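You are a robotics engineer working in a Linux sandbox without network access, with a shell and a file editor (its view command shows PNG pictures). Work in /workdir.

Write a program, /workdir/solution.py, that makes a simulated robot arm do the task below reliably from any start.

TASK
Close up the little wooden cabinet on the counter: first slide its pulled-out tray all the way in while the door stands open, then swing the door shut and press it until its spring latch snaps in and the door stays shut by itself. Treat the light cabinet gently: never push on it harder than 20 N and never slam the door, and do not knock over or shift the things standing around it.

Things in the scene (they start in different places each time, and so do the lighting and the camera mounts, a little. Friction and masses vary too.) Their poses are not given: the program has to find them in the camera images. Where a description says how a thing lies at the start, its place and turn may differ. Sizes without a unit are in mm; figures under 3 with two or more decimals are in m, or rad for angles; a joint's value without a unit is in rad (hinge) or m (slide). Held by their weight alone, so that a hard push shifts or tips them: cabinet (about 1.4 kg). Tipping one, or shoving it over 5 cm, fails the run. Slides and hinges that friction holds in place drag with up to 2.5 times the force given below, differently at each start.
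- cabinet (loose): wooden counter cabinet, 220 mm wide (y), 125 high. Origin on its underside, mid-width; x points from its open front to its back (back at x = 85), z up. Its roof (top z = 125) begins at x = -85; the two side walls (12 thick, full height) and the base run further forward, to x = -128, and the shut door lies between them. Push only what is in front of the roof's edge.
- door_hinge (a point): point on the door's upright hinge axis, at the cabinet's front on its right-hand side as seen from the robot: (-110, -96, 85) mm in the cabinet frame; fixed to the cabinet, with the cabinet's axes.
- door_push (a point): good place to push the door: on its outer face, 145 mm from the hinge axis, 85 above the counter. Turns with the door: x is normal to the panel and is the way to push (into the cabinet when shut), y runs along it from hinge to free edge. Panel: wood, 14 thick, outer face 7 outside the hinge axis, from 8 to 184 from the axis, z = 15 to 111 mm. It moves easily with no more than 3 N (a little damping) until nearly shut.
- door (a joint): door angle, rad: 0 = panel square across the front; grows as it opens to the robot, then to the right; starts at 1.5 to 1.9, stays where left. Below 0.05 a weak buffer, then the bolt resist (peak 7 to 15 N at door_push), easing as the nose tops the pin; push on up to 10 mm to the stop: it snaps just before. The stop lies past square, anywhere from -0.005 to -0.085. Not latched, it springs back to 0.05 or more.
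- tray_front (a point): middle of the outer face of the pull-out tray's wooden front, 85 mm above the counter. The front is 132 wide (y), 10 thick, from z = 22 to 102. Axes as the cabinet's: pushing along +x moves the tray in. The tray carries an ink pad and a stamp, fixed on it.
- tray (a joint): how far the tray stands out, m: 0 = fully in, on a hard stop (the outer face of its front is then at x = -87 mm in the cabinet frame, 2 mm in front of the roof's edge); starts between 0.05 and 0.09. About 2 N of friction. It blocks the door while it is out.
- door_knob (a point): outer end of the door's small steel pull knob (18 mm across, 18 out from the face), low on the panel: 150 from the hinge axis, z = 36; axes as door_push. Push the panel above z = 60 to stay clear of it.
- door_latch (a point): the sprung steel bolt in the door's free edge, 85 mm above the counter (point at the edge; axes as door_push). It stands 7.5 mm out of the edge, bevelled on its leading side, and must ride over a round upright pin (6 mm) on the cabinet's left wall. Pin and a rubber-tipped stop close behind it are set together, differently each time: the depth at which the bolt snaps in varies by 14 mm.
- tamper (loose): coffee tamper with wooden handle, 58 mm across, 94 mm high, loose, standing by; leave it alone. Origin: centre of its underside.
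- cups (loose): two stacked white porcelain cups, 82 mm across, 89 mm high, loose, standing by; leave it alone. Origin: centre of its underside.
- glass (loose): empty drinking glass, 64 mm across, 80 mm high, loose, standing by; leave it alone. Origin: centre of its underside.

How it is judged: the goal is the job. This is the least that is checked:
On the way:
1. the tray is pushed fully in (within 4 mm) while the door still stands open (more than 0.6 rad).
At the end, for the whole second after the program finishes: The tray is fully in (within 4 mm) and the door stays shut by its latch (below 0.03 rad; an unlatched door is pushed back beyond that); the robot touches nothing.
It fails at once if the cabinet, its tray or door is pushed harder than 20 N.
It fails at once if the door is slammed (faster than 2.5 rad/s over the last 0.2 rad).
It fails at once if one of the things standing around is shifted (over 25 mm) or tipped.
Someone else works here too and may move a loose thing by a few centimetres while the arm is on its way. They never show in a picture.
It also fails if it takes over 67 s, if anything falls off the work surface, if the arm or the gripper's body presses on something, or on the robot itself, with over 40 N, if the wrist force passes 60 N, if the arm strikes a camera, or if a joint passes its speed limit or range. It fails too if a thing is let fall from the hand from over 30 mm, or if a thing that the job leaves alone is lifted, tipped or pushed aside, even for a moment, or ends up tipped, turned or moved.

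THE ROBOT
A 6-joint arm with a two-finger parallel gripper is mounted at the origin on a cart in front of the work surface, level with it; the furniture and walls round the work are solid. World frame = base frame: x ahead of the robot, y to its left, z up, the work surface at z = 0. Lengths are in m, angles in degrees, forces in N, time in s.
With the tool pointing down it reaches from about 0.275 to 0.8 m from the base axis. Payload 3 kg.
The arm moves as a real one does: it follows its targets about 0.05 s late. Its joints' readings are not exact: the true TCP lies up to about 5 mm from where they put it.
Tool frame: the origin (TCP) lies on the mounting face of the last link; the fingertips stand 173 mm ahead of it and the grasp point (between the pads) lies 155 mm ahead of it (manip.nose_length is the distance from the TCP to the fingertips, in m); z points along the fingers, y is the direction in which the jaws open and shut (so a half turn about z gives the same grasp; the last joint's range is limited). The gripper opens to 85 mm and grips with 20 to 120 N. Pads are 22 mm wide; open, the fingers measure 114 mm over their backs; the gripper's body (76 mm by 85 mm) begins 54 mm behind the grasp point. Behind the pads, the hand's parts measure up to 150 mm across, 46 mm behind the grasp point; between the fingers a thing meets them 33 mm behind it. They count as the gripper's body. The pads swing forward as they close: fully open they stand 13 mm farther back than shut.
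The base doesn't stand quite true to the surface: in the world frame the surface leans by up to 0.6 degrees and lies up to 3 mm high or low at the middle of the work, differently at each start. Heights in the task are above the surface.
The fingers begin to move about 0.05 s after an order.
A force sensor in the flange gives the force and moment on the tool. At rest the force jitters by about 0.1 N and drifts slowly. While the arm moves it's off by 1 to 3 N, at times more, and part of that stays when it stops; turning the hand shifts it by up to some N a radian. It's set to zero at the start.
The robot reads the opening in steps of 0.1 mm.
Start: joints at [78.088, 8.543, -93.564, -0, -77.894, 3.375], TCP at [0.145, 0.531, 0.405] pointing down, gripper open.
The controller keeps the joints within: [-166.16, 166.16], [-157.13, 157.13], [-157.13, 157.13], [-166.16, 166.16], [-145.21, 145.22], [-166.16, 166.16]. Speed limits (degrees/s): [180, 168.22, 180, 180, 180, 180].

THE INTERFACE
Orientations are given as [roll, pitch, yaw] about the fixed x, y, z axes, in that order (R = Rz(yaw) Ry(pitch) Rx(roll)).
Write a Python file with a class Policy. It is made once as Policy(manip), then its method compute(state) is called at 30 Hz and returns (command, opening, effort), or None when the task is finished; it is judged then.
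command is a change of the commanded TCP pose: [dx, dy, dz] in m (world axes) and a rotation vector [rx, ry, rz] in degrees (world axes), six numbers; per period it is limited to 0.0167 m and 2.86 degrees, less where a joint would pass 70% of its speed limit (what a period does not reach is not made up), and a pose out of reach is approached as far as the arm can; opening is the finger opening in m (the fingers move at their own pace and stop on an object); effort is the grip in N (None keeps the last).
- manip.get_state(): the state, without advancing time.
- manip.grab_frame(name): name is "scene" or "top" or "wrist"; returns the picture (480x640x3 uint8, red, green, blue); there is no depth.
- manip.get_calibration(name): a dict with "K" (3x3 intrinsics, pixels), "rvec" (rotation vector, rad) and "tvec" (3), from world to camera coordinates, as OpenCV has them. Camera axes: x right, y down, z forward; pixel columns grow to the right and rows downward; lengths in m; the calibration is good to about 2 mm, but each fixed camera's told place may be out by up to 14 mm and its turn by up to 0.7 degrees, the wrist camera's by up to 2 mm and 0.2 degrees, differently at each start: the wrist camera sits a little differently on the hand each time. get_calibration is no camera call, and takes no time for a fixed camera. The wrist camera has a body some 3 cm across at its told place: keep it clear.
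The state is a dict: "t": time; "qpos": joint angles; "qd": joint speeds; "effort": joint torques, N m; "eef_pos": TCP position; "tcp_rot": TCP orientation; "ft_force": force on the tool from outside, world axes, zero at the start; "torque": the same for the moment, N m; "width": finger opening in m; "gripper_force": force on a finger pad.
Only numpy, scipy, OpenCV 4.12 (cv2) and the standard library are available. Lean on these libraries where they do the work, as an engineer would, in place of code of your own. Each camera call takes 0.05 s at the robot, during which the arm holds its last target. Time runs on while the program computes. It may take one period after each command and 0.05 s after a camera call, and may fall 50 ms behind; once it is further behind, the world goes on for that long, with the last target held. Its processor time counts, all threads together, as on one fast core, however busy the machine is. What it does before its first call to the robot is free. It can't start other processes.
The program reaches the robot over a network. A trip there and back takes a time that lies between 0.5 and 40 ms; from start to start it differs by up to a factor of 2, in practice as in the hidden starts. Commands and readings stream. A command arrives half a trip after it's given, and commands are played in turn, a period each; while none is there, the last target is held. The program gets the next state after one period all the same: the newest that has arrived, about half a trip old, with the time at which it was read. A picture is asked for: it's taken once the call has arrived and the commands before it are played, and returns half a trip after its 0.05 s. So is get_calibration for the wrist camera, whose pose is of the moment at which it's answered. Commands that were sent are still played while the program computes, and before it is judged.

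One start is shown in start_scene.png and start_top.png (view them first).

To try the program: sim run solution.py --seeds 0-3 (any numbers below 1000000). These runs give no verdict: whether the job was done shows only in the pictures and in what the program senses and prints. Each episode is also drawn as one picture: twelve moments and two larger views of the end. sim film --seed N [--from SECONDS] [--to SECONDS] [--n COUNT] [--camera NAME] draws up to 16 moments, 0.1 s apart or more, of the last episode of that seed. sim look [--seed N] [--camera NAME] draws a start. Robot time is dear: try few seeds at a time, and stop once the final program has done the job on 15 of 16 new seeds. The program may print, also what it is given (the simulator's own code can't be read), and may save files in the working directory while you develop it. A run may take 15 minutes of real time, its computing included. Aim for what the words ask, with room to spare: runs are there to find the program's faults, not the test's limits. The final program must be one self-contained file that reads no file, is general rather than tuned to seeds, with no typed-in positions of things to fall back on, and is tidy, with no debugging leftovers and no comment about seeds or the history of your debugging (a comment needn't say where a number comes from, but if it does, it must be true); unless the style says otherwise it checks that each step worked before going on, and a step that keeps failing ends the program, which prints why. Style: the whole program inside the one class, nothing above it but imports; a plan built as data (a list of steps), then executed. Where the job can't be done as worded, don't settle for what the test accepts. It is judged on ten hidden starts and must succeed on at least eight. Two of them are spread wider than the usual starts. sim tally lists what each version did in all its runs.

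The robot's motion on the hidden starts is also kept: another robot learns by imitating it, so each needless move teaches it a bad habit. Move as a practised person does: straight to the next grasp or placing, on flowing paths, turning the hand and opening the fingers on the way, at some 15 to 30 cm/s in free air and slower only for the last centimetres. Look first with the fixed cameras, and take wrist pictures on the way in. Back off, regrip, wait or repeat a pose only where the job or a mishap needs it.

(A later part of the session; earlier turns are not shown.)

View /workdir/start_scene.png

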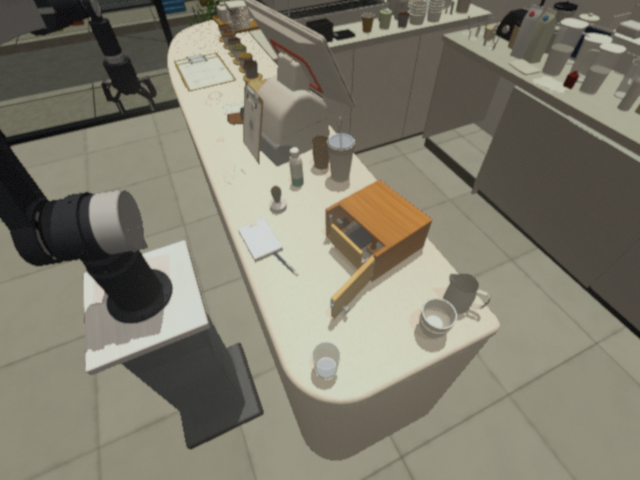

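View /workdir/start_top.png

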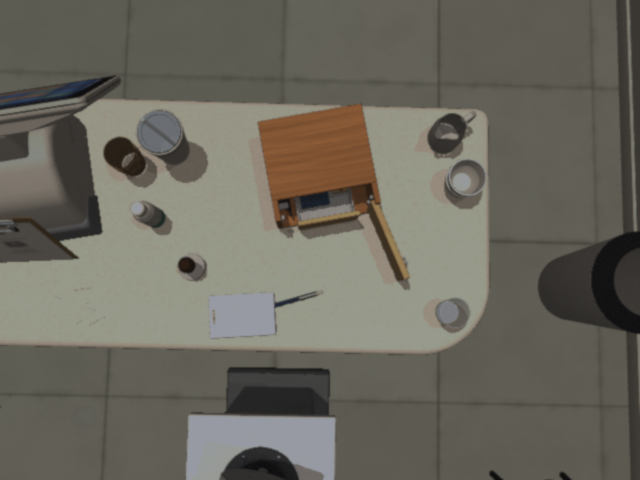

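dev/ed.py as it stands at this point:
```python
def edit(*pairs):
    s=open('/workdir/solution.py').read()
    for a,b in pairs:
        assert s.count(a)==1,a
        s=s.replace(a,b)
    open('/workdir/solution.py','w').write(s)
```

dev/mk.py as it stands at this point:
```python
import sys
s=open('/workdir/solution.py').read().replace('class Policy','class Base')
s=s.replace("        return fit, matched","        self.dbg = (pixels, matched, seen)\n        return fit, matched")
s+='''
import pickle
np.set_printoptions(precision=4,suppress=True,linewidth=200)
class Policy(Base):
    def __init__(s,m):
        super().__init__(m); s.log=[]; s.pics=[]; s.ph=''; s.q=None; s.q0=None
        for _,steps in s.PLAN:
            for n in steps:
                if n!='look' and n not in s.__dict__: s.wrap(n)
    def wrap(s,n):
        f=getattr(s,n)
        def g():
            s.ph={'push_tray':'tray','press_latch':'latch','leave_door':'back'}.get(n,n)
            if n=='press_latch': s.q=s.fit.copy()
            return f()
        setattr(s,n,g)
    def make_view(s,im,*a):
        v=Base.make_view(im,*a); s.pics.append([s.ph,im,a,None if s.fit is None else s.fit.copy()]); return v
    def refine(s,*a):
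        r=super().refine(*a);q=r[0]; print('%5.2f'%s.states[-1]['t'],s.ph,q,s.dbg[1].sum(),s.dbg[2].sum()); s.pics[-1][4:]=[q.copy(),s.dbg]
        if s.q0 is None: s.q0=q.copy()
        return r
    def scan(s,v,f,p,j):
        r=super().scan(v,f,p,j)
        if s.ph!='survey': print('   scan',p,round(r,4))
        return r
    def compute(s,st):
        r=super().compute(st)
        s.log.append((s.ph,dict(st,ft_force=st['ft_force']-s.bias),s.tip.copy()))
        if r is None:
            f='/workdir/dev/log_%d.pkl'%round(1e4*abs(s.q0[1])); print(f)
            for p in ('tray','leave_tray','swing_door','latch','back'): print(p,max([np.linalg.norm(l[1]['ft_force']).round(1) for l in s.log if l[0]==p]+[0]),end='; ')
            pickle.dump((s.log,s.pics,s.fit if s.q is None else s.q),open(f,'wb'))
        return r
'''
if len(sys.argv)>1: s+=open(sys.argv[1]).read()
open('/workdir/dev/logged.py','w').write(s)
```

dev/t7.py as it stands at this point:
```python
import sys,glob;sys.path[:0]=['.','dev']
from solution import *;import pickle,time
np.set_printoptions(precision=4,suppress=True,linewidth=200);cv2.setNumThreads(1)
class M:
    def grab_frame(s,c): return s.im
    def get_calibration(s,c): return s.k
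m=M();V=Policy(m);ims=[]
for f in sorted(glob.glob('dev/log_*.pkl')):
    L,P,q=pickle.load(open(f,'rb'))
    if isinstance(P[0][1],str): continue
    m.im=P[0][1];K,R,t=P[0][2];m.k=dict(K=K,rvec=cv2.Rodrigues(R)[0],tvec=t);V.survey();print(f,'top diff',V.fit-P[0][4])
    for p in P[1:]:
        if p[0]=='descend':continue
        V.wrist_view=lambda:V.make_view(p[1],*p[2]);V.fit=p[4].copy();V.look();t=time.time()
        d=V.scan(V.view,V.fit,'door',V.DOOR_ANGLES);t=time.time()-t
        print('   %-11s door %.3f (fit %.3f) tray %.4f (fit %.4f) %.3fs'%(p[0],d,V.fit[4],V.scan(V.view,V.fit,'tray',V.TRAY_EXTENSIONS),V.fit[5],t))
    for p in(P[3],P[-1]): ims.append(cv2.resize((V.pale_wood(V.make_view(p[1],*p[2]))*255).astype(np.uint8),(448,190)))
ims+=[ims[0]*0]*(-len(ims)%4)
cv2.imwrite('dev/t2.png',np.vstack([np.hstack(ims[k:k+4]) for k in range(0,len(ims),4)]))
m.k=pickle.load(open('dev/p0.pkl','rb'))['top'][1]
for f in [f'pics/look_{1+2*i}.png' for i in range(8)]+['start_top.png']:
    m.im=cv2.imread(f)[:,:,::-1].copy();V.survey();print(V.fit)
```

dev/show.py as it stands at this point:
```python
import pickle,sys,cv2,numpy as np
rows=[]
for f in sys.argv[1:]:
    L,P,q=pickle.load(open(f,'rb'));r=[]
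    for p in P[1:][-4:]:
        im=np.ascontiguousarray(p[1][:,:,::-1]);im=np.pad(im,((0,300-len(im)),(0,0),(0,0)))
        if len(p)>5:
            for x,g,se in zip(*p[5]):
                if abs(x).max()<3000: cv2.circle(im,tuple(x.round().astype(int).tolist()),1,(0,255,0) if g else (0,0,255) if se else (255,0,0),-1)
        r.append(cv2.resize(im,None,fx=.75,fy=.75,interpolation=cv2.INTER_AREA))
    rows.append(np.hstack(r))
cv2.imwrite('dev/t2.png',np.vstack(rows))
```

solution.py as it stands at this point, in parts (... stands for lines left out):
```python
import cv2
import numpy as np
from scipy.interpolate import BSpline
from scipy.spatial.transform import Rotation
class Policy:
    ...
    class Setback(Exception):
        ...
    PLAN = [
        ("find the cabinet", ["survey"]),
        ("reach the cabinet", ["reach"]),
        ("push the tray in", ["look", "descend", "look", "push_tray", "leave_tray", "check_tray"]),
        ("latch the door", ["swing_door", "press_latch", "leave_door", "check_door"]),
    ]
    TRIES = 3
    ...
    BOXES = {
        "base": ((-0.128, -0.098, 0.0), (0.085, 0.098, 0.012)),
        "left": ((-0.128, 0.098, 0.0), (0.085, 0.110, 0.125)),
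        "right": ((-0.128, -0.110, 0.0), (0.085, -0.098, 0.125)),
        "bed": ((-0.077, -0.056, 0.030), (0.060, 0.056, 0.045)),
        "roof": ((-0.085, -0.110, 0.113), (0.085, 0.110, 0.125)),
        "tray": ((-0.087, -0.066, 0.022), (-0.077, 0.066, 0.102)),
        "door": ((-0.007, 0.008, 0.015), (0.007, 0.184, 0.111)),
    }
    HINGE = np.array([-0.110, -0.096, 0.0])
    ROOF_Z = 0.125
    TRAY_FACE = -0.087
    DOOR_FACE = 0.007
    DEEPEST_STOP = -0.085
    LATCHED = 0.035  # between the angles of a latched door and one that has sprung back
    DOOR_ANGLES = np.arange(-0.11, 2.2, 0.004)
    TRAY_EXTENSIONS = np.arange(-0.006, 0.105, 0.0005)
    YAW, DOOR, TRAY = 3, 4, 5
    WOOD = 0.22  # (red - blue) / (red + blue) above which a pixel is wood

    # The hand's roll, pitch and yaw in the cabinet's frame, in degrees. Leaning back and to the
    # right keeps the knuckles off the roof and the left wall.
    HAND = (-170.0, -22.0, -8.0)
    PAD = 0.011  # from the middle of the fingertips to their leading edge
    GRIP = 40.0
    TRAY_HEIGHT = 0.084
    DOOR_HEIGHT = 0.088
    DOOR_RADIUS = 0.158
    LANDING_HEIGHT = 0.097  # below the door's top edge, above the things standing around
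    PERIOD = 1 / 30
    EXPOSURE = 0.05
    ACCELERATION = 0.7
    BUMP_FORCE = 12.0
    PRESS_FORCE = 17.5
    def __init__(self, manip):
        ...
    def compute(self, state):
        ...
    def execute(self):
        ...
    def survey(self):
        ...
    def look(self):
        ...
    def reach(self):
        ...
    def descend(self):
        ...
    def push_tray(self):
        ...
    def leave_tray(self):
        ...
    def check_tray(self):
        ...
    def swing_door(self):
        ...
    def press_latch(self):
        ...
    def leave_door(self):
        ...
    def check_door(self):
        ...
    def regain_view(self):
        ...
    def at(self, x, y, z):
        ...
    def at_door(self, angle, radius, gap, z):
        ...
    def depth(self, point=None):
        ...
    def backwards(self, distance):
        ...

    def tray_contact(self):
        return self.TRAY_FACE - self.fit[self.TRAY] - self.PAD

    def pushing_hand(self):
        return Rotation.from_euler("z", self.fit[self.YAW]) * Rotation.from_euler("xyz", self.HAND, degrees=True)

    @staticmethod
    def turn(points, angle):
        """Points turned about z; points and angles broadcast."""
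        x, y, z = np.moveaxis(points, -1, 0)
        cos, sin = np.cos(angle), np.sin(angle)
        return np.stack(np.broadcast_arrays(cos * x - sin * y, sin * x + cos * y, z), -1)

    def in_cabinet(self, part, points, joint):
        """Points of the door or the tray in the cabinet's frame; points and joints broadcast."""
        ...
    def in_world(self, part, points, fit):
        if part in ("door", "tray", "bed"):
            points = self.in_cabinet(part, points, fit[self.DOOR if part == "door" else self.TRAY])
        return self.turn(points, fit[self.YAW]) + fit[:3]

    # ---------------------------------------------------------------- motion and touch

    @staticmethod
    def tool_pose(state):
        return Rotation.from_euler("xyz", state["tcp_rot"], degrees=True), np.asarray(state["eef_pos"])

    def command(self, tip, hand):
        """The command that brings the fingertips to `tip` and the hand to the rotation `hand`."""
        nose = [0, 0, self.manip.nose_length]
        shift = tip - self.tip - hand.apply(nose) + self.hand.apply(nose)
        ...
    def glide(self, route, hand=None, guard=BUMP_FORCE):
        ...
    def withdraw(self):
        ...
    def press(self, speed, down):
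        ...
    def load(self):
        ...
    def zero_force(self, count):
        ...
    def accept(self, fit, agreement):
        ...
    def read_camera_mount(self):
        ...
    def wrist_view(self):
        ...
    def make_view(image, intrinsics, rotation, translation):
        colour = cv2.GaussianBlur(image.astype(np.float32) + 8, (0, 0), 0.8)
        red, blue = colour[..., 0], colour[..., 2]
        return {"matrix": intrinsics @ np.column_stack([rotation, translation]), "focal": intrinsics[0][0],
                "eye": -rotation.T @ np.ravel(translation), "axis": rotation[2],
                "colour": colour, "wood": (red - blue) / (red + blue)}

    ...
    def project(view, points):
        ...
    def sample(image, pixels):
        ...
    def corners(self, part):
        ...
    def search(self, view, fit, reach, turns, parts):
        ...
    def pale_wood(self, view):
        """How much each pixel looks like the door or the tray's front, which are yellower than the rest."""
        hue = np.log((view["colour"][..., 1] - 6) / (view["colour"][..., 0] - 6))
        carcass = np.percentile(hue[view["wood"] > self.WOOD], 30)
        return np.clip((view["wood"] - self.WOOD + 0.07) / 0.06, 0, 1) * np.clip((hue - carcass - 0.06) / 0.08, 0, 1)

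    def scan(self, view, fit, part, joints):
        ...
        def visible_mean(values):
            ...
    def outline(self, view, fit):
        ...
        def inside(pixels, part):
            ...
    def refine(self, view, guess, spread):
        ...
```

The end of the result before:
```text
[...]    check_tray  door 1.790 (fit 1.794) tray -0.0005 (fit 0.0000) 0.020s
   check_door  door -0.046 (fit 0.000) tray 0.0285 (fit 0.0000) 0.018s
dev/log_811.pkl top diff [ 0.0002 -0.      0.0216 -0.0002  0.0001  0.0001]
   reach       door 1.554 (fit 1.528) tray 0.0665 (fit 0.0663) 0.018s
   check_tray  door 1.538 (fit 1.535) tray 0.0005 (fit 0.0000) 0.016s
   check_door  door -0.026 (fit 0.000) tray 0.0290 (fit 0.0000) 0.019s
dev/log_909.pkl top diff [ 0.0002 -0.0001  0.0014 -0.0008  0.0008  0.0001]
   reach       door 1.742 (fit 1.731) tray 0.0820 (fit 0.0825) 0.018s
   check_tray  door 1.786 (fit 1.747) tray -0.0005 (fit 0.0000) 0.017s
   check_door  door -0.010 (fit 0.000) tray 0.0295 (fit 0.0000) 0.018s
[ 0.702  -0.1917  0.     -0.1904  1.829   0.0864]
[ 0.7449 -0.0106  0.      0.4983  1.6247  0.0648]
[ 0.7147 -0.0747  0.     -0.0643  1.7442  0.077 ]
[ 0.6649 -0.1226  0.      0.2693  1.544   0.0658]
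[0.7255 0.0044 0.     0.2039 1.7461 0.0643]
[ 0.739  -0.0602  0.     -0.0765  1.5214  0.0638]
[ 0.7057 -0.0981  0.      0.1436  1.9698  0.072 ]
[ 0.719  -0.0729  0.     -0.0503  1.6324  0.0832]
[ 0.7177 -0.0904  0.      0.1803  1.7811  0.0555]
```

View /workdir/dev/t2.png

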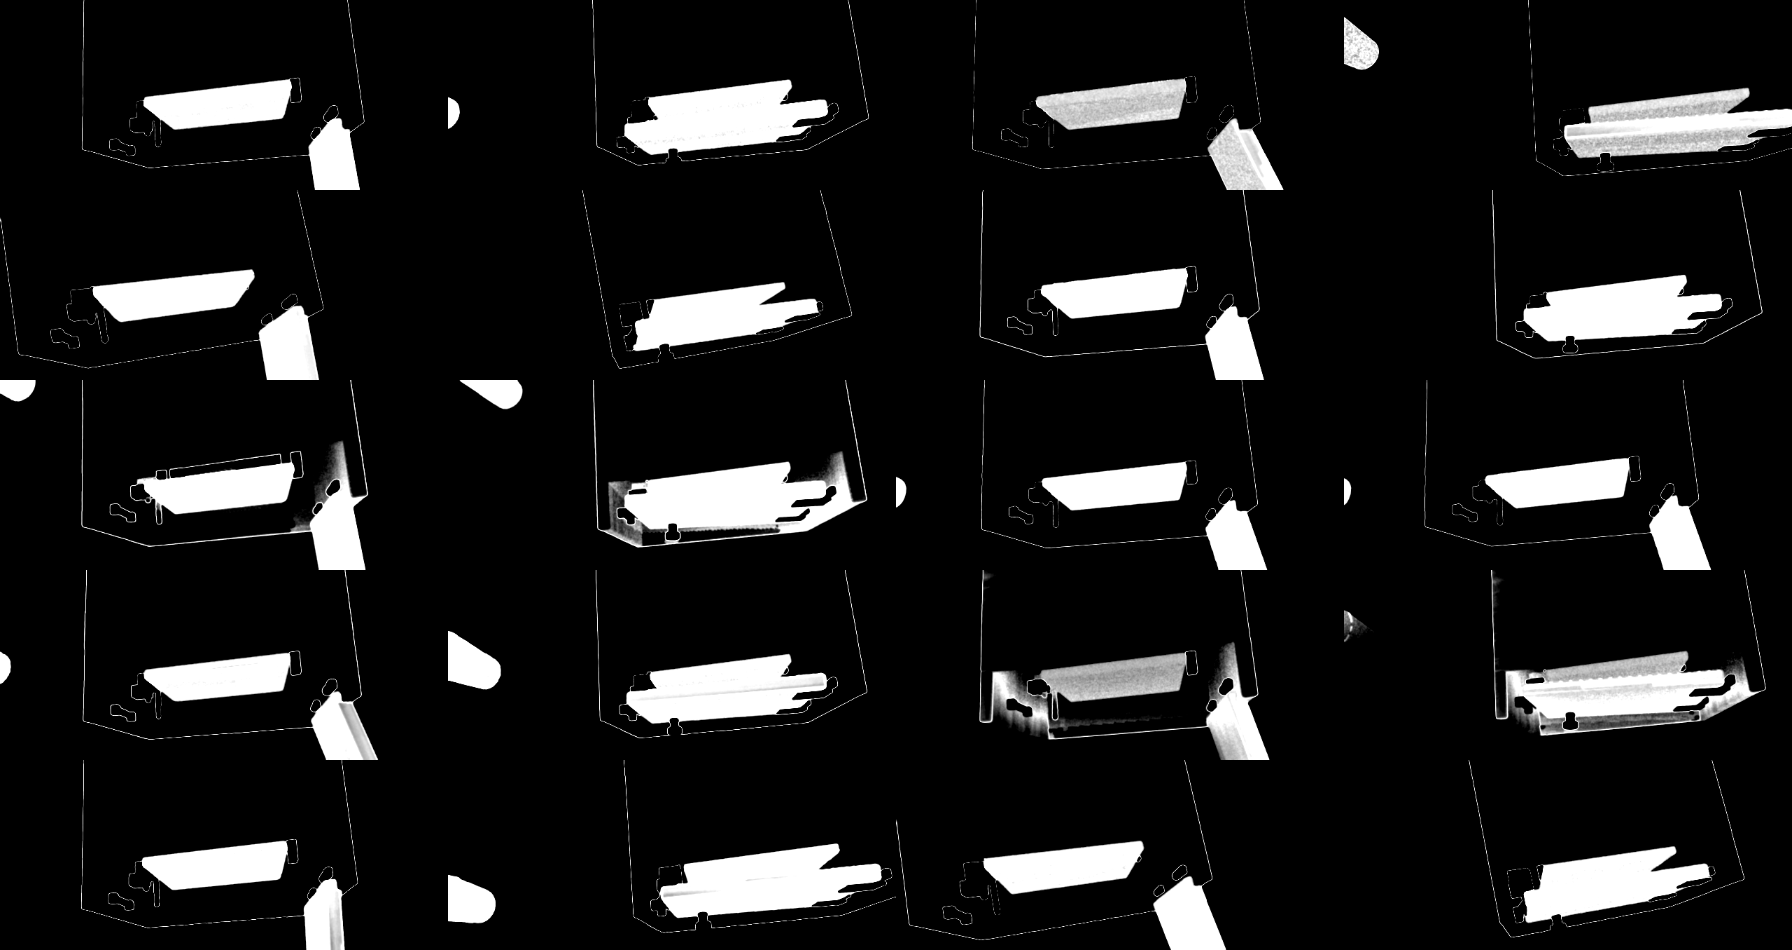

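```bash
cd /workdir/dev; python3 - <<'E'
from ed import edit
edit(("np.clip((hue - carcass - 0.06) / 0.08, 0, 1)","np.clip((hue - carcass) / 0.3, 0, 1)"))
E
cd ..;OMP_NUM_THREADS=1 python3 dev/t7.py | cut -c1-75; python3 -c "
import sys;sys.path[:0]=['.']
from solution import *;import pickle
V=Policy(None);L,P,q=pickle.load(open('dev/log_1183.pkl','rb'));v=V.make_view(P[0][1],*P[0][2])
c=lambda a:cv2.resize(a[100:320,240:460],None,fx=3,fy=3,interpolation=0)
print(v['wood'][250,370:405].round(2))
g=lambda a:cv2.cvtColor(np.clip(a,0,255).astype(np.uint8),cv2.COLOR_GRAY2BGR)
cv2.imwrite('dev/t.png',np.hstack([c(P[0][1][:,:,::-1]),c(g(v['wood']*600)),c(g(V.pale_wood(v)*255))]))"
```

View /workdir/dev/t.png

```text
dev/log_1108.pkl top diff [-0.     -0.      0.0157 -0.0001  0.     -0.0001]
   reach       door 1.622 (fit 1.616) tray 0.0880 (fit 0.0874) 0.018s
   check_tray  door 1.630 (fit 1.628) tray 0.0005 (fit 0.0000) 0.019s
   check_door  door 0.010 (fit 0.000) tray 0.0015 (fit 0.0000) 0.017s
dev/log_1183.pkl top diff [-0.     -0.0001  0.0175  0.002   0.0838 -0.006 ]
   reach       door 1.886 (fit 1.890) tray 0.0785 (fit 0.0780) 0.017s
   check_tray  door 1.906 (fit 1.898) tray 0.0000 (fit 0.0000) 0.023s
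   check_door  door -0.042 (fit 0.000) tray 0.0005 (fit 0.0000) 0.020s
dev/log_1433.pkl top diff [ 0.0001  0.      0.0149 -0.0009  0.0022 -0.0002]
   reach       door 1.546 (fit 1.535) tray 0.0695 (fit 0.0692) 0.020s
   check_tray  door 1.566 (fit 1.539) tray 0.0000 (fit 0.0000) 0.020s
   check_door  door -0.026 (fit 0.000) tray 0.0285 (fit 0.0000) 0.019s
dev/log_1645.pkl top diff [ 0.     -0.      0.0152  0.0001 -0.0001  0.    ]
   reach       door 1.730 (fit 1.732) tray 0.0565 (fit 0.0562) 0.018s
   check_tray  door 1.718 (fit 1.718) tray 0.0000 (fit 0.0000) 0.017s
   check_door  door -0.046 (fit 0.000) tray 0.0275 (fit 0.0000) 0.018s
dev/log_211.pkl top diff [ 0.      0.      0.0154  0.0001 -0.      0.0002]
   reach       door 1.638 (fit 1.631) tray 0.0680 (fit 0.0678) 0.013s
   check_tray  door 1.634 (fit 1.633) tray 0.0085 (fit 0.0000) 0.014s
   check_tray  door 1.638 (fit 1.631) tray 0.0085 (fit 0.0093) 0.019s
   check_tray  door 1.634 (fit 1.633) tray 0.0000 (fit 0.0000) 0.019s
   swing_door  door 1.298 (fit 1.634) tray 0.0010 (fit 0.0000) 0.021s
   check_door  door 0.062 (fit 0.000) tray 0.0455 (fit 0.0000) 0.013s
   check_door  door 0.058 (fit 0.058) tray 0.0455 (fit 0.0000) 0.014s
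   check_door  door -0.050 (fit 0.000) tray 0.0300 (fit 0.0000) 0.015s
dev/log_406.pkl top diff [-0.      0.      0.0076 -0.0001  0.0003 -0.0007]
   reach       door 1.782 (fit 1.787) tray 0.0710 (fit 0.0708) 0.019s
   check_tray  door 1.786 (fit 1.781) tray 0.0005 (fit 0.0000) 0.022s
   check_tray  door 1.782 (fit 1.776) tray 0.0005 (fit 0.0459) 0.012s
   check_tray  door 1.778 (fit 1.773) tray 0.0005 (fit 0.0460) 0.015s
   check_tray  door 1.786 (fit 1.779) tray 0.0005 (fit 0.0000) 0.014s
   check_tray  door 1.778 (fit 1.776) tray 0.0005 (fit 0.0459) 0.014s
   check_tray  door 1.778 (fit 1.773) tray 0.0005 (fit 0.0460) 0.015s
   check_tray  door 1.786 (fit 1.779) tray 0.0005 (fit 0.0000) 0.022s
dev/log_551.pkl top diff [ 0.      0.      0.0074  0.      0.0001 -0.    ]
   reach       door 1.850 (fit 1.867) tray 0.0680 (fit 0.0671) 0.024s
   check_tray  door 1.862 (fit 1.861) tray 0.0000 (fit 0.0000) 0.013s
   check_door  door -0.022 (fit 0.000) tray 0.0010 (fit 0.0000) 0.016s
dev/log_694.pkl top diff [0.     0.     0.0178 0.     0.0001 0.    ]
   reach       door 1.810 (fit 1.803) tray 0.0900 (fit 0.0903) 0.016s
   check_tray  door 1.794 (fit 1.794) tray 0.0005 (fit 0.0000) 0.017s
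   check_door  door -0.050 (fit 0.000) tray 0.0450 (fit 0.0000) 0.012s
dev/log_811.pkl top diff [ 0.0002 -0.      0.0216 -0.0002  0.0001  0.0001]
   reach       door 1.554 (fit 1.528) tray 0.0670 (fit 0.0663) 0.012s
   check_tray  door 1.534 (fit 1.535) tray 0.0005 (fit 0.0000) 0.013s
   check_door  door -0.026 (fit 0.000) tray 0.0015 (fit 0.0000) 0.013s
dev/log_909.pkl top diff [ 0.0002 -0.0001  0.0014 -0.0008  0.0008  0.0001]
   reach       door 1.742 (fit 1.731) tray 0.0825 (fit 0.0825) 0.016s
   check_tray  door 1.778 (fit 1.747) tray 0.0005 (fit 0.0000) 0.021s
   check_door  door -0.006 (fit 0.000) tray 0.0300 (fit 0.0000) 0.021s
[ 0.702  -0.1917  0.     -0.1904  1.829   0.0864]
[ 0.7449 -0.0106  0.      0.4983  1.6247  0.0648]
[ 0.7147 -0.0747  0.     -0.0643  1.7442  0.077 ]
[ 0.6649 -0.1226  0.      0.2693  1.544   0.0658]
[0.7255 0.0044 0.     0.2039 1.7461 0.0643]
[ 0.739  -0.0602  0.     -0.0765  1.5214  0.0638]
[ 0.7057 -0.0981  0.      0.1436  1.9698  0.072 ]
[ 0.719  -0.0729  0.     -0.0503  1.6324  0.0832]
[ 0.7177 -0.0904  0.      0.1803  1.7811  0.0555]
[-0.01 -0.01 -0.01 -0.01 -0.01 -0.01 -0.01 -0.01 -0.01 -0.    0.01  0.03
  0.04  0.04  0.04  0.05  0.07  0.08  0.09  0.1   0.1   0.13  0.16  0.18
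  0.18  0.18  0.18  0.17  0.15  0.09  0.03 -0.   -0.01 -0.01 -0.01]
```

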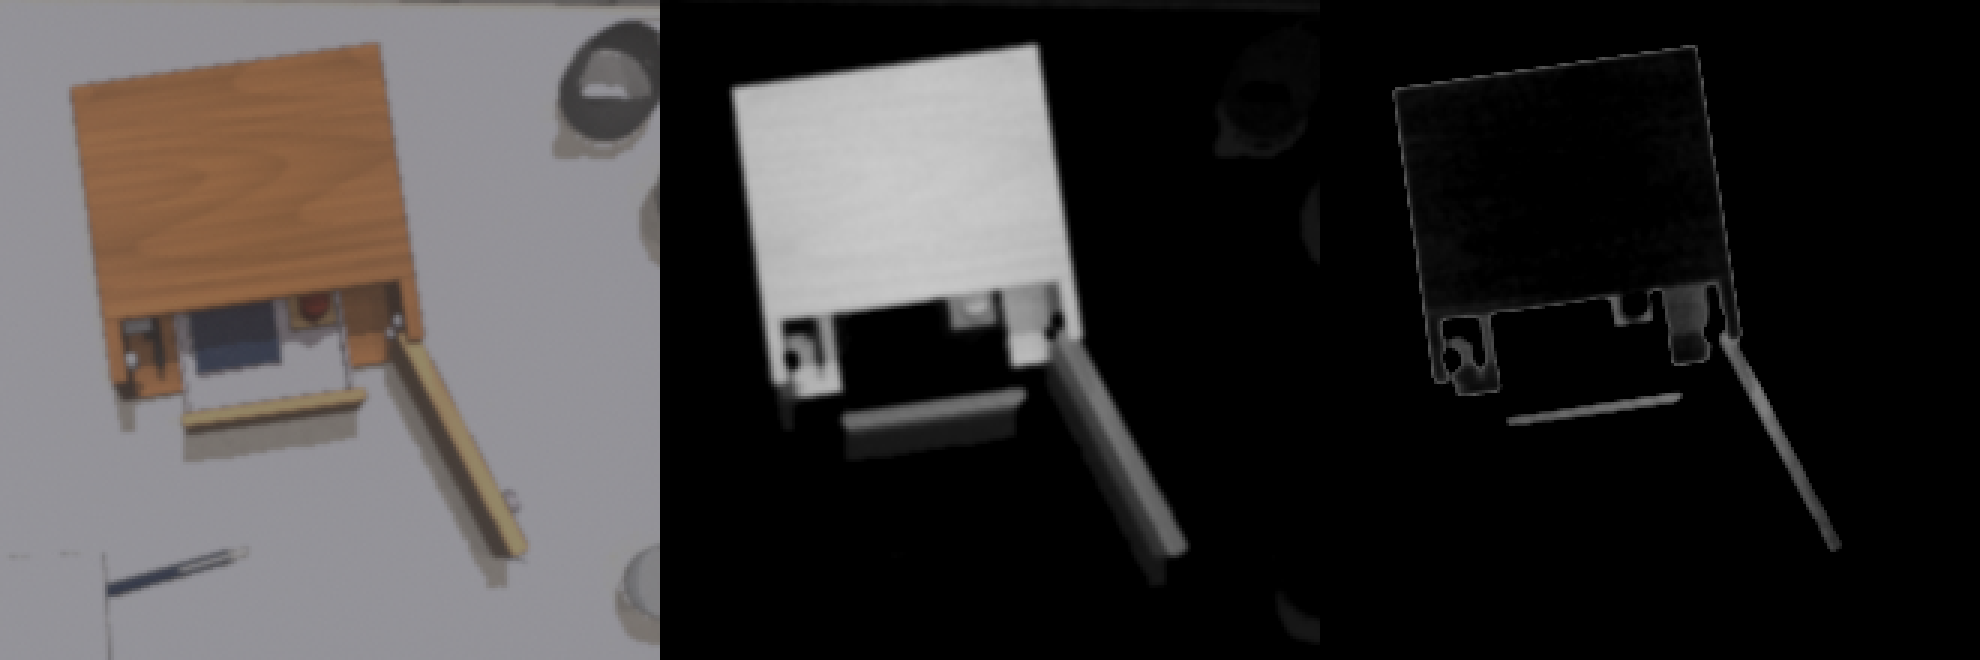

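```bash
cd /workdir/dev; python3 - <<'E'
from ed import edit
edit(('''    @staticmethod
    def make_view(image, intrinsics, rotation, translation):
''','''    def make_view(self, image, intrinsics, rotation, translation):
        """A picture with its geometry and its map of wood, which is corrected for the light's colour."""
'''),
('''        return {"matrix"''','''        wood = (red - blue) / (red + blue)
        coarse = wood[::4, ::4]
        reddest = np.clip(np.percentile(coarse, 99), 0.2, 0.5)
        if (coarse > 0.75 * reddest).mean() < 0.01:
            raise self.Setback("there is no wood in the picture")
        wood += self.CARCASS - np.median(coarse[coarse > 0.75 * reddest])
        return {"matrix"'''),
('"wood": (red - blue) / (red + blue)}','"wood": wood}'),
("    WOOD = 0.22  # (red - blue) / (red + blue) above which a pixel is wood\n","    WOOD = 0.22  # (red - blue) / (red + blue) above which a pixel is wood\n    CARCASS = 0.39  # the value of that measure to which the roof and walls are brought\n"),
)
m=open('mk.py').read().replace("v=Base.make_view(im,*a)","v=Base.make_view(s,im,*a)");open('mk.py','w').write(m)
E
cd ..; cat > dev/t8.py <<'E'
import sys,glob;sys.path[:0]=['.','dev']
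from solution import *;import pickle,time
np.set_printoptions(precision=3,suppress=True,linewidth=200);cv2.setNumThreads(1)
class M:
    def grab_frame(s,c): return s.im
    def get_calibration(s,c): return s.k
m=M();V=Policy(m)
G=[(1,1,1),(.87,1,1.13),(1.13,1,.87),(.55,.55,.55),(1.25,1.25,1.25),(.62,.7,.78),(1,1.1,1),(1,.9,1)]
cast=lambda im,g:np.clip(im*np.array(g)+np.random.normal(0,1.5,im.shape),0,255).astype(np.uint8)
for f in sorted(glob.glob('dev/log_*.pkl')):
    L,P,q=pickle.load(open(f,'rb'))
    if isinstance(P[0][1],str): continue
    K,R,t=P[0][2];m.k=dict(K=K,rvec=cv2.Rodrigues(R)[0],tvec=t);E=[]
    for g in G:
        m.im=cast(P[0][1],g)
        try:V.survey();E.append(V.fit-P[0][4])
        except V.Setback as e:print('  top fail',g,e)
    print(f,'top maxerr',np.abs(E).max(0)[[0,1,3,4,5]])
    for p in P[1:4]+P[-1:]:
        E=[];S=[]
        for g in G:
            V.wrist_view=lambda:V.make_view(cast(p[1],g),*p[2]);V.fit=p[3].copy()
            try:V.look()
            except V.Setback as e:print('  fail',p[0],g,e);continue
            E.append(V.fit-p[4])
            if p[0]=='check_tray':S.append(V.scan(V.view,V.fit,'tray',V.TRAY_EXTENSIONS)*1e3)
            if p[0]=='check_door':S.append(V.scan(V.view,V.fit,'door',V.DOOR_ANGLES))
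        print('   %-11s'%p[0],np.abs(E).max(0)[[0,1,3,4,5]],np.array(S))
E
OMP_NUM_THREADS=1 python3 dev/t8.py
```

```text
dev/log_1108.pkl top maxerr [0.001 0.    0.001 0.002 0.   ]
   reach       [0.001 0.    0.004 0.005 0.001] []
   descend     [0.    0.    0.001 0.003 0.   ] []
   check_tray  [0.    0.    0.    0.001 0.   ] [0.5 0.5 0.5 0.5 0.5 0.5 0.5 0.5]
   check_door  [0. 0. 0. 0. 0.] [0.01 0.01 0.01 0.01 0.01 0.01 0.01 0.01]
dev/log_1183.pkl top maxerr [0.003 0.    0.002 0.075 0.007]
   reach       [0.    0.    0.003 0.004 0.   ] []
   descend     [0.    0.001 0.005 0.008 0.001] []
   check_tray  [0.001 0.    0.001 0.005 0.   ] [0. 0. 0. 0. 0. 0. 0. 0.]
   check_door  [0.001 0.001 0.    0.    0.   ] [-0.046 -0.046 -0.046 -0.046 -0.05  -0.046 -0.046 -0.046]
dev/log_1433.pkl top maxerr [0.001 0.    0.001 0.004 0.001]
   reach       [0.    0.    0.002 0.001 0.   ] []
   descend     [0.    0.    0.008 0.007 0.   ] []
   check_tray  [0.    0.    0.002 0.005 0.   ] [0. 0. 0. 0. 1. 0. 0. 0.]
   check_door  [0. 0. 0. 0. 0.] [-0.026 -0.026 -0.026 -0.026 -0.03  -0.026 -0.026 -0.026]
dev/log_1645.pkl top maxerr [0.001 0.    0.002 0.004 0.   ]
   reach       [0.    0.    0.    0.001 0.   ] []
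   descend     [0.    0.    0.002 0.016 0.   ] []
   check_tray  [0.    0.    0.    0.001 0.   ] [0. 0. 0. 0. 0. 0. 0. 0.]
   check_door  [0. 0. 0. 0. 0.] [-0.046 -0.046 -0.046 -0.046 -0.046 -0.046 -0.046 -0.046]
dev/log_211.pkl top maxerr [0.    0.    0.    0.002 0.   ]
   reach       [0.    0.    0.    0.001 0.   ] []
   descend     [0.    0.    0.002 0.004 0.   ] []
   check_tray  [0.    0.    0.    0.001 0.   ] [8.5 8.5 8.5 8.5 8.5 8.5 8.5 8.5]
   check_door  [0. 0. 0. 0. 0.] [-0.05 -0.05 -0.05 -0.05 -0.05 -0.05 -0.05 -0.05]
dev/log_406.pkl top maxerr [0.001 0.    0.001 0.005 0.001]
   reach       [0.    0.    0.001 0.003 0.   ] []
   descend     [0.    0.    0.001 0.002 0.   ] []
   check_tray  [0.    0.    0.    0.001 0.   ] [0.5 0.5 0.5 0.5 0.5 0.5 0.5 0.5]
   check_tray  [0.    0.    0.    0.001 0.   ] [0.5 0.5 0.5 0.5 0.5 0.5 0.5 0.5]
dev/log_551.pkl top maxerr [0.001 0.    0.001 0.007 0.   ]
   reach       [0.    0.    0.001 0.002 0.   ] []
   descend     [0.    0.    0.001 0.002 0.   ] []
   check_tray  [0.    0.    0.    0.005 0.   ] [0.5 0.5 0.  0.  0.5 0.5 0.5 0.5]
   check_door  [0. 0. 0. 0. 0.] [-0.022 -0.022 -0.022 -0.022 -0.022 -0.022 -0.022 -0.022]
dev/log_694.pkl top maxerr [0.001 0.    0.001 0.005 0.001]
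   reach       [0.    0.    0.001 0.002 0.   ] []
   descend     [0.    0.    0.001 0.006 0.001] []
   check_tray  [0.    0.    0.    0.001 0.   ] [0.5 0.5 0.5 0.5 0.5 0.5 0.5 0.5]
   check_door  [0. 0. 0. 0. 0.] [-0.05 -0.05 -0.05 -0.05 -0.05 -0.05 -0.05 -0.05]
dev/log_811.pkl top maxerr [0.001 0.    0.001 0.001 0.   ]
   reach       [0.    0.    0.001 0.001 0.   ] []
   descend     [0.    0.001 0.01  0.035 0.001] []
   check_tray  [0.    0.    0.001 0.003 0.   ] [0.5 0.5 0.5 0.5 0.5 0.5 0.5 0.5]
   check_door  [0.    0.001 0.003 0.    0.   ] [-0.026 -0.026 -0.026 -0.026 -0.026 -0.026 -0.026 -0.026]
dev/log_909.pkl top maxerr [0.    0.    0.001 0.001 0.001]
   reach       [0.001 0.    0.001 0.002 0.001] []
   descend     [0.    0.    0.005 0.005 0.   ] []
   check_tray  [0.    0.    0.002 0.005 0.   ] [0.5 0.5 0.5 0.5 0.5 0.5 0.5 0.5]
   check_door  [0.    0.    0.001 0.    0.   ] [-0.006 -0.006 -0.006 -0.006 -0.006 -0.006 -0.006 -0.01 ]
```

```bash
cd /workdir; python3 dev/mk.py; sim run solution.py --seeds 102; sim run dev/logged.py --seeds 6
```

```bash
cd /workdir; sim run solution.py --seeds 201-204
```

```text
seed 102: ran (14.82 s, 0.05 s of it while the program computed)
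  peaks (forces smoothed over 0.04 s; joint_speed as a share of its limit): {'wrist_N': 14.48, 'joint_speed': 0.24}
  printed:
    The tray is in and the door is latched.
seed 102 drawn, picture: /workdir/pics/film_22_102.png
1 run
seed 6: ran (15.4 s)
  peaks (forces smoothed over 0.04 s; joint_speed as a share of its limit): {'wrist_N': 14.6, 'joint_speed': 0.31}
  printed:
     0.00 survey [ 0.6761 -0.1183 -0.0053  0.174   1.8908  0.0729] 412 472
     2.73 reach [ 0.6762 -0.1141 -0.0049  0.1671  1.9063  0.0759] 202 204
     3.49 descend [ 0.6768 -0.113  -0.0032  0.169   1.9085  0.0773] 136 136
     6.42 check_tray [ 0.6752 -0.114  -0.0026  0.16    1.902   0.    ] 169 169
       scan tray 0.0
    14.04 check_door [ 0.675  -0.1142 -0.0043  0.1633  0.      0.    ] 185 185
       scan door -0.038
    The tray is in and the door is latched.
    /workdir/dev/log_1183.pkl
    tray 11.1; leave_tray 10.3; swing_door 5.7; latch 14.0; back 11.3; 
seed 6 drawn, picture: /workdir/pics/film_23_6.png
1 run
```

```text
seed 201: ran (14.12 s)
  peaks (forces smoothed over 0.04 s; joint_speed as a share of its limit): {'wrist_N': 12.82, 'joint_speed': 0.26}
  printed:
    The tray is in and the door is latched.
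seed 202: ran (15.0 s, 0.07 s of it while the program computed)
  peaks (forces smoothed over 0.04 s; joint_speed as a share of its limit): {'wrist_N': 14.58, 'joint_speed': 0.34}
  printed:
    The tray is in and the door is latched.
seed 203: ran (14.89 s, 0.06 s of it while the program computed)
  peaks (forces smoothed over 0.04 s; joint_speed as a share of its limit): {'wrist_N': 14.88, 'joint_speed': 0.3}
  printed:
    The tray is in and the door is latched.
seed 204: ran (13.63 s, 0.06 s of it while the program computed)
  peaks (forces smoothed over 0.04 s; joint_speed as a share of its limit): {'wrist_N': 12.63, 'joint_speed': 0.26}
  printed:
    The tray is in and the door is latched.
seed 201 drawn, picture: /workdir/pics/film_27_201.png
seed 202 drawn, picture: /workdir/pics/film_27_202.png
seed 203 drawn, picture: /workdir/pics/film_27_203.png
seed 204 drawn, picture: /workdir/pics/film_27_204.png
4 run
```

```bash
cd /workdir; sim run solution.py --seeds 205-210 | grep -v drawn
```

```text
seed 205: ran (14.17 s, 0.07 s of it while the program computed)
  peaks (forces smoothed over 0.04 s; joint_speed as a share of its limit): {'wrist_N': 14.9, 'joint_speed': 0.22}
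  printed:
    The tray is in and the door is latched.
seed 206: ran (14.77 s, 0.07 s of it while the program computed)
  peaks (forces smoothed over 0.04 s; joint_speed as a share of its limit): {'wrist_N': 13.65, 'joint_speed': 0.23}
  printed:
    The tray is in and the door is latched.
seed 207: ran (14.55 s, 0.06 s of it while the program computed)
  peaks (forces smoothed over 0.04 s; joint_speed as a share of its limit): {'wrist_N': 15.97, 'joint_speed': 0.28}
  printed:
    The tray is in and the door is latched.
seed 208: ran (15.79 s, 0.06 s of it while the program computed)
  peaks (forces smoothed over 0.04 s; joint_speed as a share of its limit): {'wrist_N': 15.08, 'joint_speed': 0.28}
  printed:
    The tray is in and the door is latched.
seed 209: ran (15.58 s, 0.05 s of it while the program computed)
  peaks (forces smoothed over 0.04 s; joint_speed as a share of its limit): {'wrist_N': 14.38, 'joint_speed': 0.25}
  printed:
    The tray is in and the door is latched.
seed 210: ran (14.2 s)
  peaks (forces smoothed over 0.04 s; joint_speed as a share of its limit): {'wrist_N': 12.75, 'joint_speed': 0.27}
  printed:
    The tray is in and the door is latched.
6 run
```

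```bash
cd /workdir; sim run solution.py --seeds 211-216 | grep -v drawn; python3 -c "
import cv2,glob,numpy as np
fs=[sorted(glob.glob(f'pics/film_*_{s}.png'))[-1] for s in range(201,217)]
o=[]
for s,f in zip(range(201,217),fs):
    im=cv2.imread(f);w=im[675:675+290,200:600];t=im[675+60:675+350,700:1150]
    a=cv2.resize(np.hstack([w,t]),None,fx=.75,fy=.75,interpolation=cv2.INTER_AREA);cv2.putText(a,str(s),(5,20),0,.7,(0,0,255),2);o.append(a)
o+=[o[0]*0]*2
cv2.imwrite('dev/t.png',np.vstack([np.hstack(o[k:k+3]) for k in range(0,18,3)]))
o=[]
for s,f in zip(range(201,217),fs):
    im=cv2.imread(f);a=im[60:200,100:260].astype(int);b=im[450+60:450+200,900+100:900+260].astype(int)
    o.append(cv2.resize(np.hstack([a,np.clip(abs(a-b)*3,0,255)]).astype(np.uint8),None,fx=1.5,fy=1.5))
cv2.imwrite('dev/t2.png',np.vstack([np.hstack(o[k:k+4]) for k in range(0,16,4)]))
"; sim tally
```

View /workdir/dev/t.png

View /workdir/dev/t2.png

```text
seed 211: ran (15.42 s, 0.08 s of it while the program computed)
  peaks (forces smoothed over 0.04 s; joint_speed as a share of its limit): {'wrist_N': 15.59, 'joint_speed': 0.3}
  printed:
    The tray is in and the door is latched.
seed 212: ran (15.39 s, 0.07 s of it while the program computed)
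  peaks (forces smoothed over 0.04 s; joint_speed as a share of its limit): {'wrist_N': 15.54, 'joint_speed': 0.28}
  printed:
    The tray is in and the door is latched.
seed 213: ran (15.17 s, 0.07 s of it while the program computed)
  peaks (forces smoothed over 0.04 s; joint_speed as a share of its limit): {'wrist_N': 15.78, 'joint_speed': 0.33}
  printed:
    The tray is in and the door is latched.
seed 214: ran (15.37 s, 0.07 s of it while the program computed)
  peaks (forces smoothed over 0.04 s; joint_speed as a share of its limit): {'wrist_N': 14.13, 'joint_speed': 0.4}
  printed:
    The tray is in and the door is latched.
seed 215: ran (14.97 s)
  peaks (forces smoothed over 0.04 s; joint_speed as a share of its limit): {'wrist_N': 14.52, 'joint_speed': 0.29}
  printed:
    The tray is in and the door is latched.
seed 216: ran (14.84 s)
  peaks (forces smoothed over 0.04 s; joint_speed as a share of its limit): {'wrist_N': 15.5, 'joint_speed': 0.29}
  printed:
    The tray is in and the door is latched.
6 run
version 1, dev/probe0.py: 1 runs, on seeds 0; peak wrist force 0 N, highest fall 0 mm, largest shift of a thing to be left alone 0 mm
version 2, dev/probe1.py: 2 runs, on seeds 0-1; peak wrist force 8 N, highest fall 0 mm, largest shift of a thing to be left alone 0 mm
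version 3, dev/probe1.py: 2 runs, on seeds 2-3; peak wrist force 16 N, highest fall 0 mm, largest shift of a thing to be left alone 0 mm
version 4, dev/logged.py: 2 runs, on seeds 2-3; peak wrist force 16 N, highest fall 0 mm, largest shift of a thing to be left alone 0 mm
version 5, dev/logged.py: 4 runs, on seeds 4-7; peak wrist force 17 N, highest fall 0 mm, largest shift of a thing to be left alone 0 mm
version 6, dev/logged.py: 4 runs, on seeds 7-10; peak wrist force 17 N, highest fall 0 mm, largest shift of a thing to be left alone 0 mm
version 7, dev/injected.py: 1 runs, on seeds 1; peak wrist force 14 N, highest fall 0 mm, largest shift of a thing to be left alone 0 mm
version 8, solution.py: 4 runs, on seeds 101-104; peak wrist force 16 N, highest fall 0 mm, largest shift of a thing to be left alone 0 mm
version 9, dev/logged.py: 1 runs, on seeds 102; peak wrist force 9 N, highest fall 0 mm, largest shift of a thing to be left alone 0 mm
version 10, solution.py as it stands: 17 runs, on seeds 102,201-216; peak wrist force 16 N, highest fall 0 mm, largest shift of a thing to be left alone 0 mm
version 11, dev/logged.py: 1 runs, on seeds 6; peak wrist force 15 N, highest fall 0 mm, largest shift of a thing to be left alone 0 mm
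```

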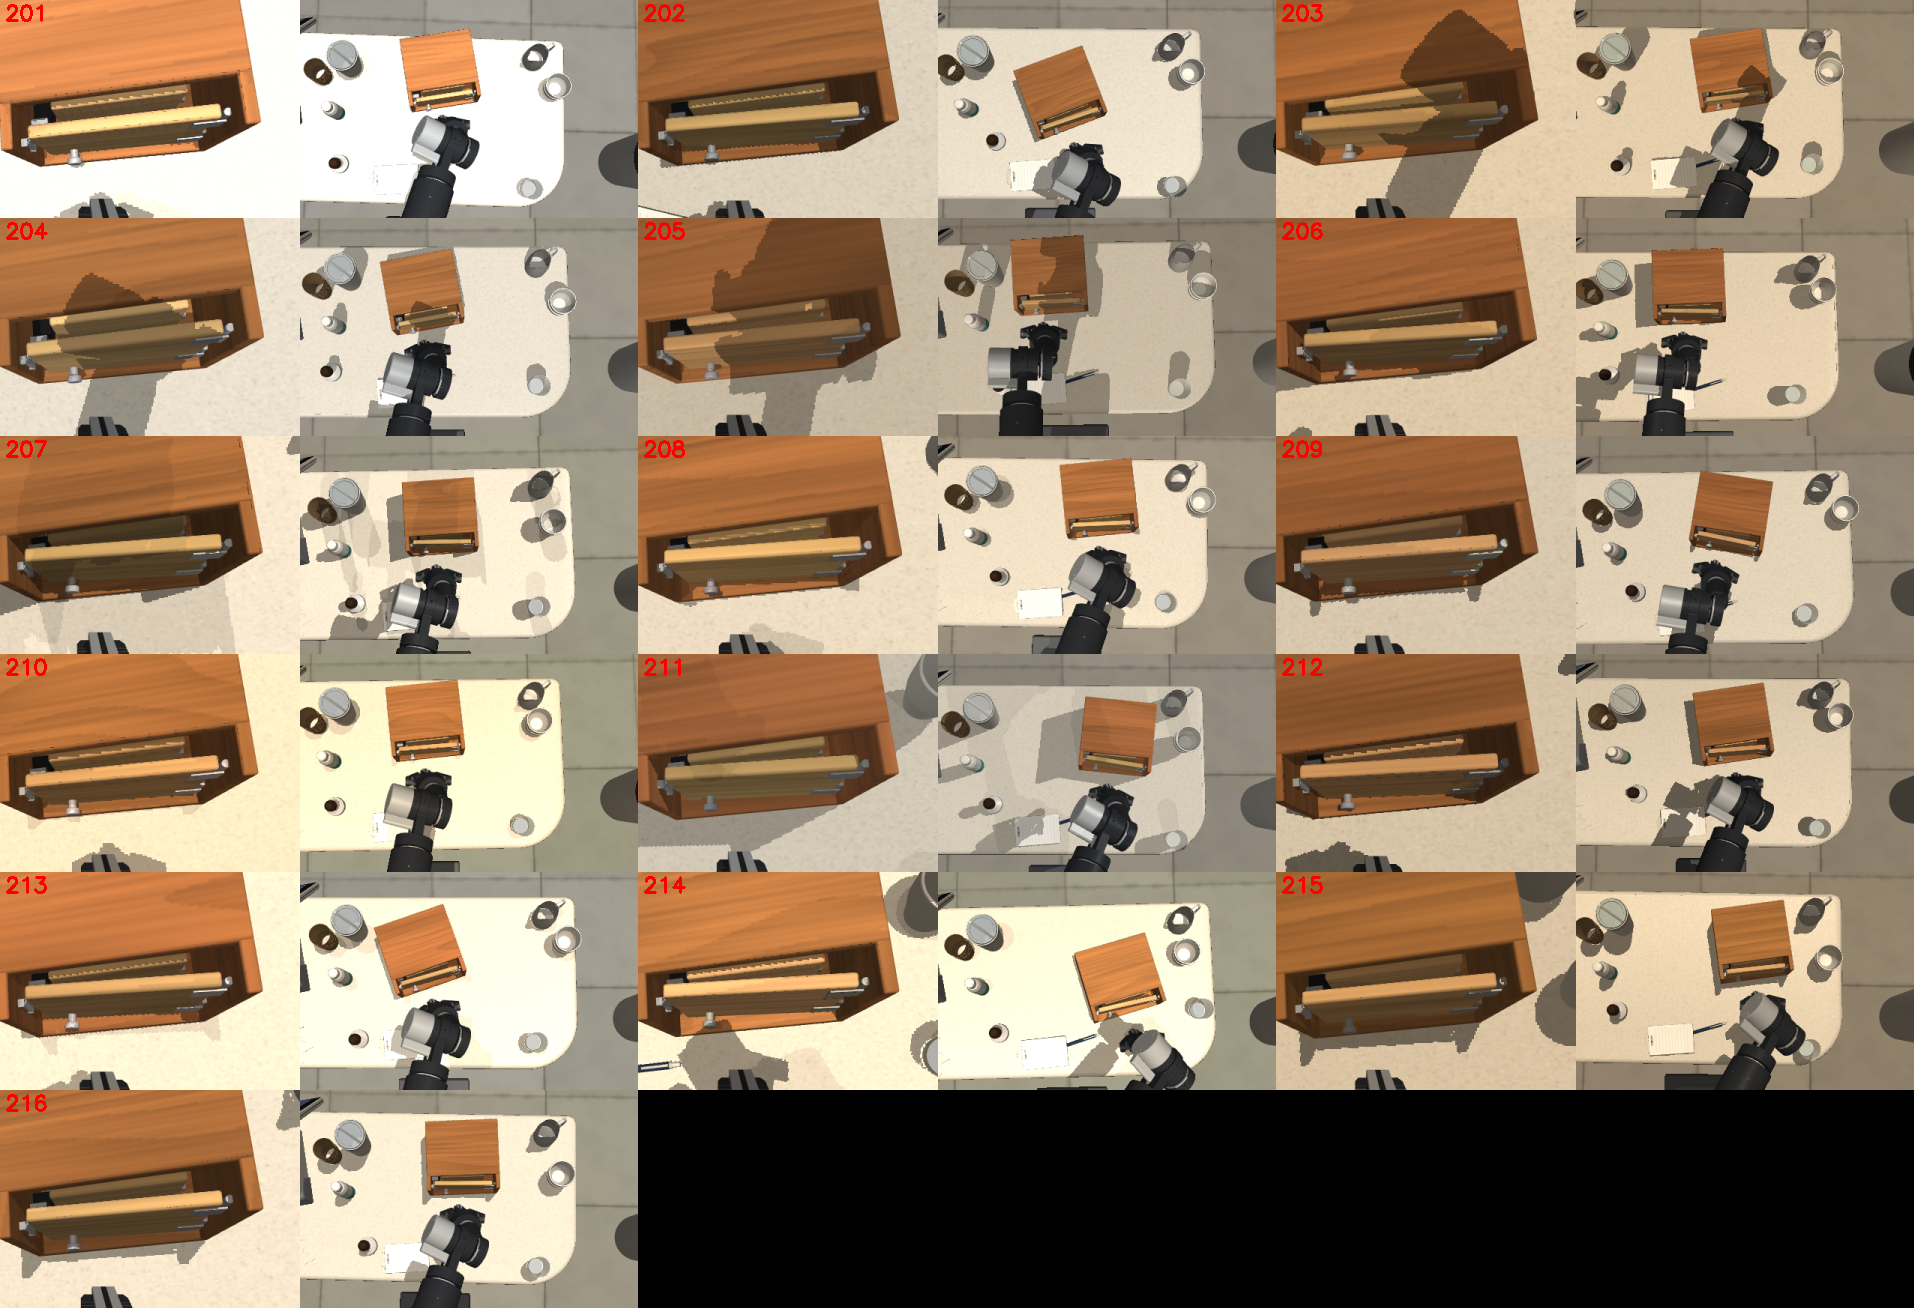

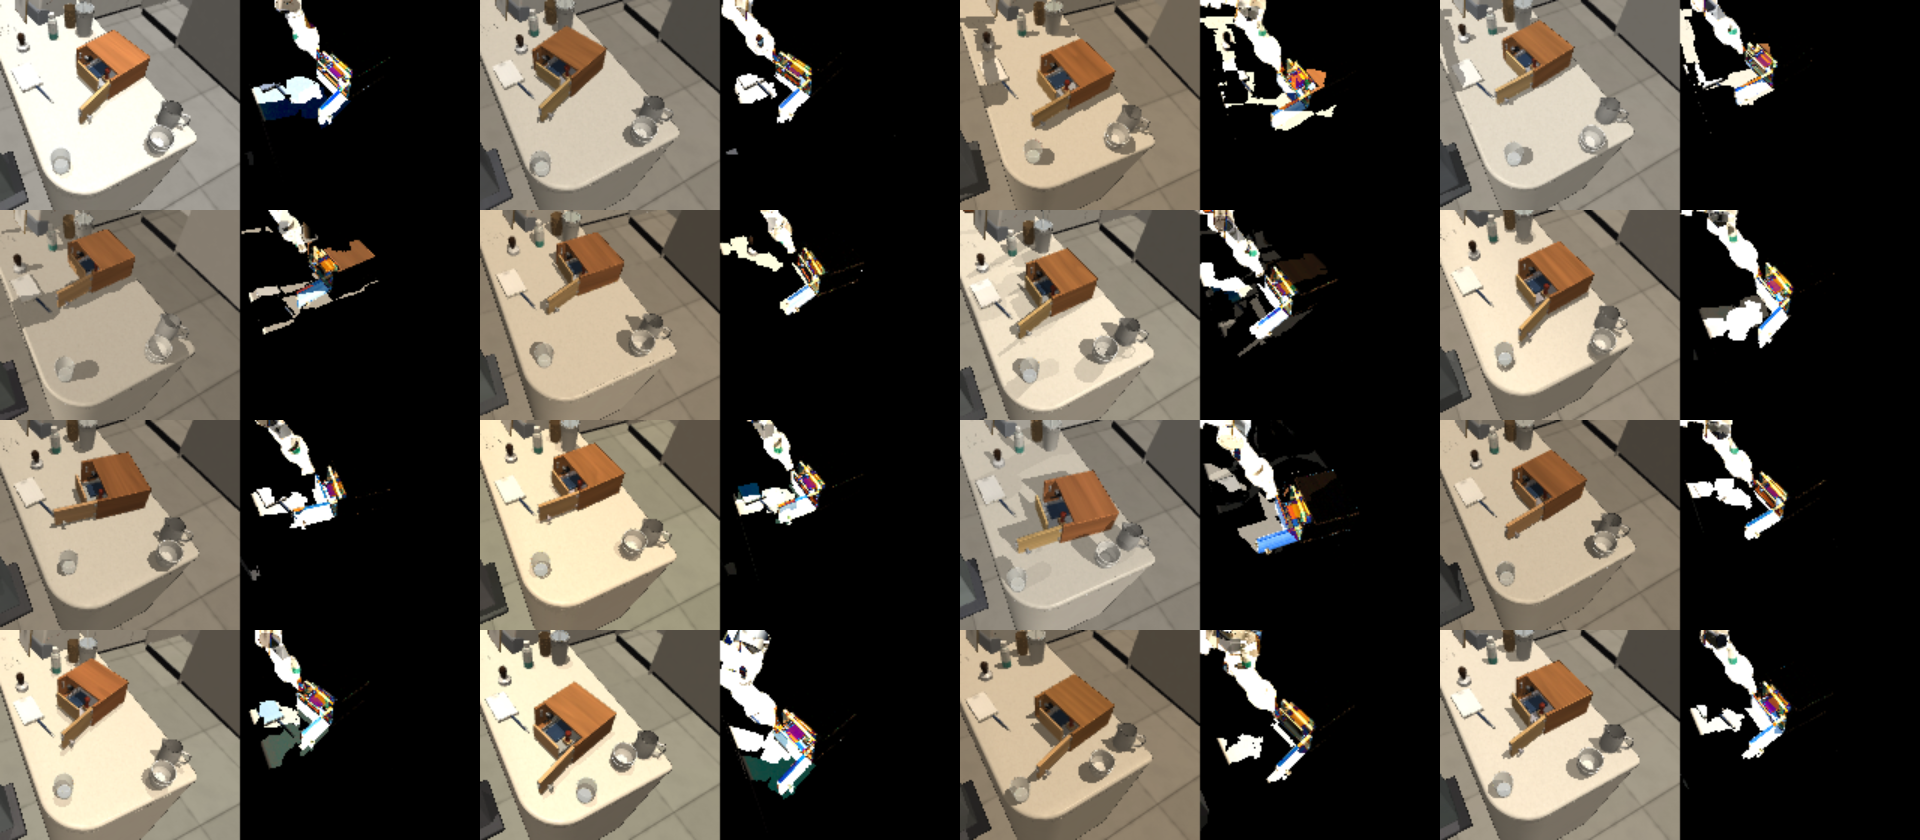

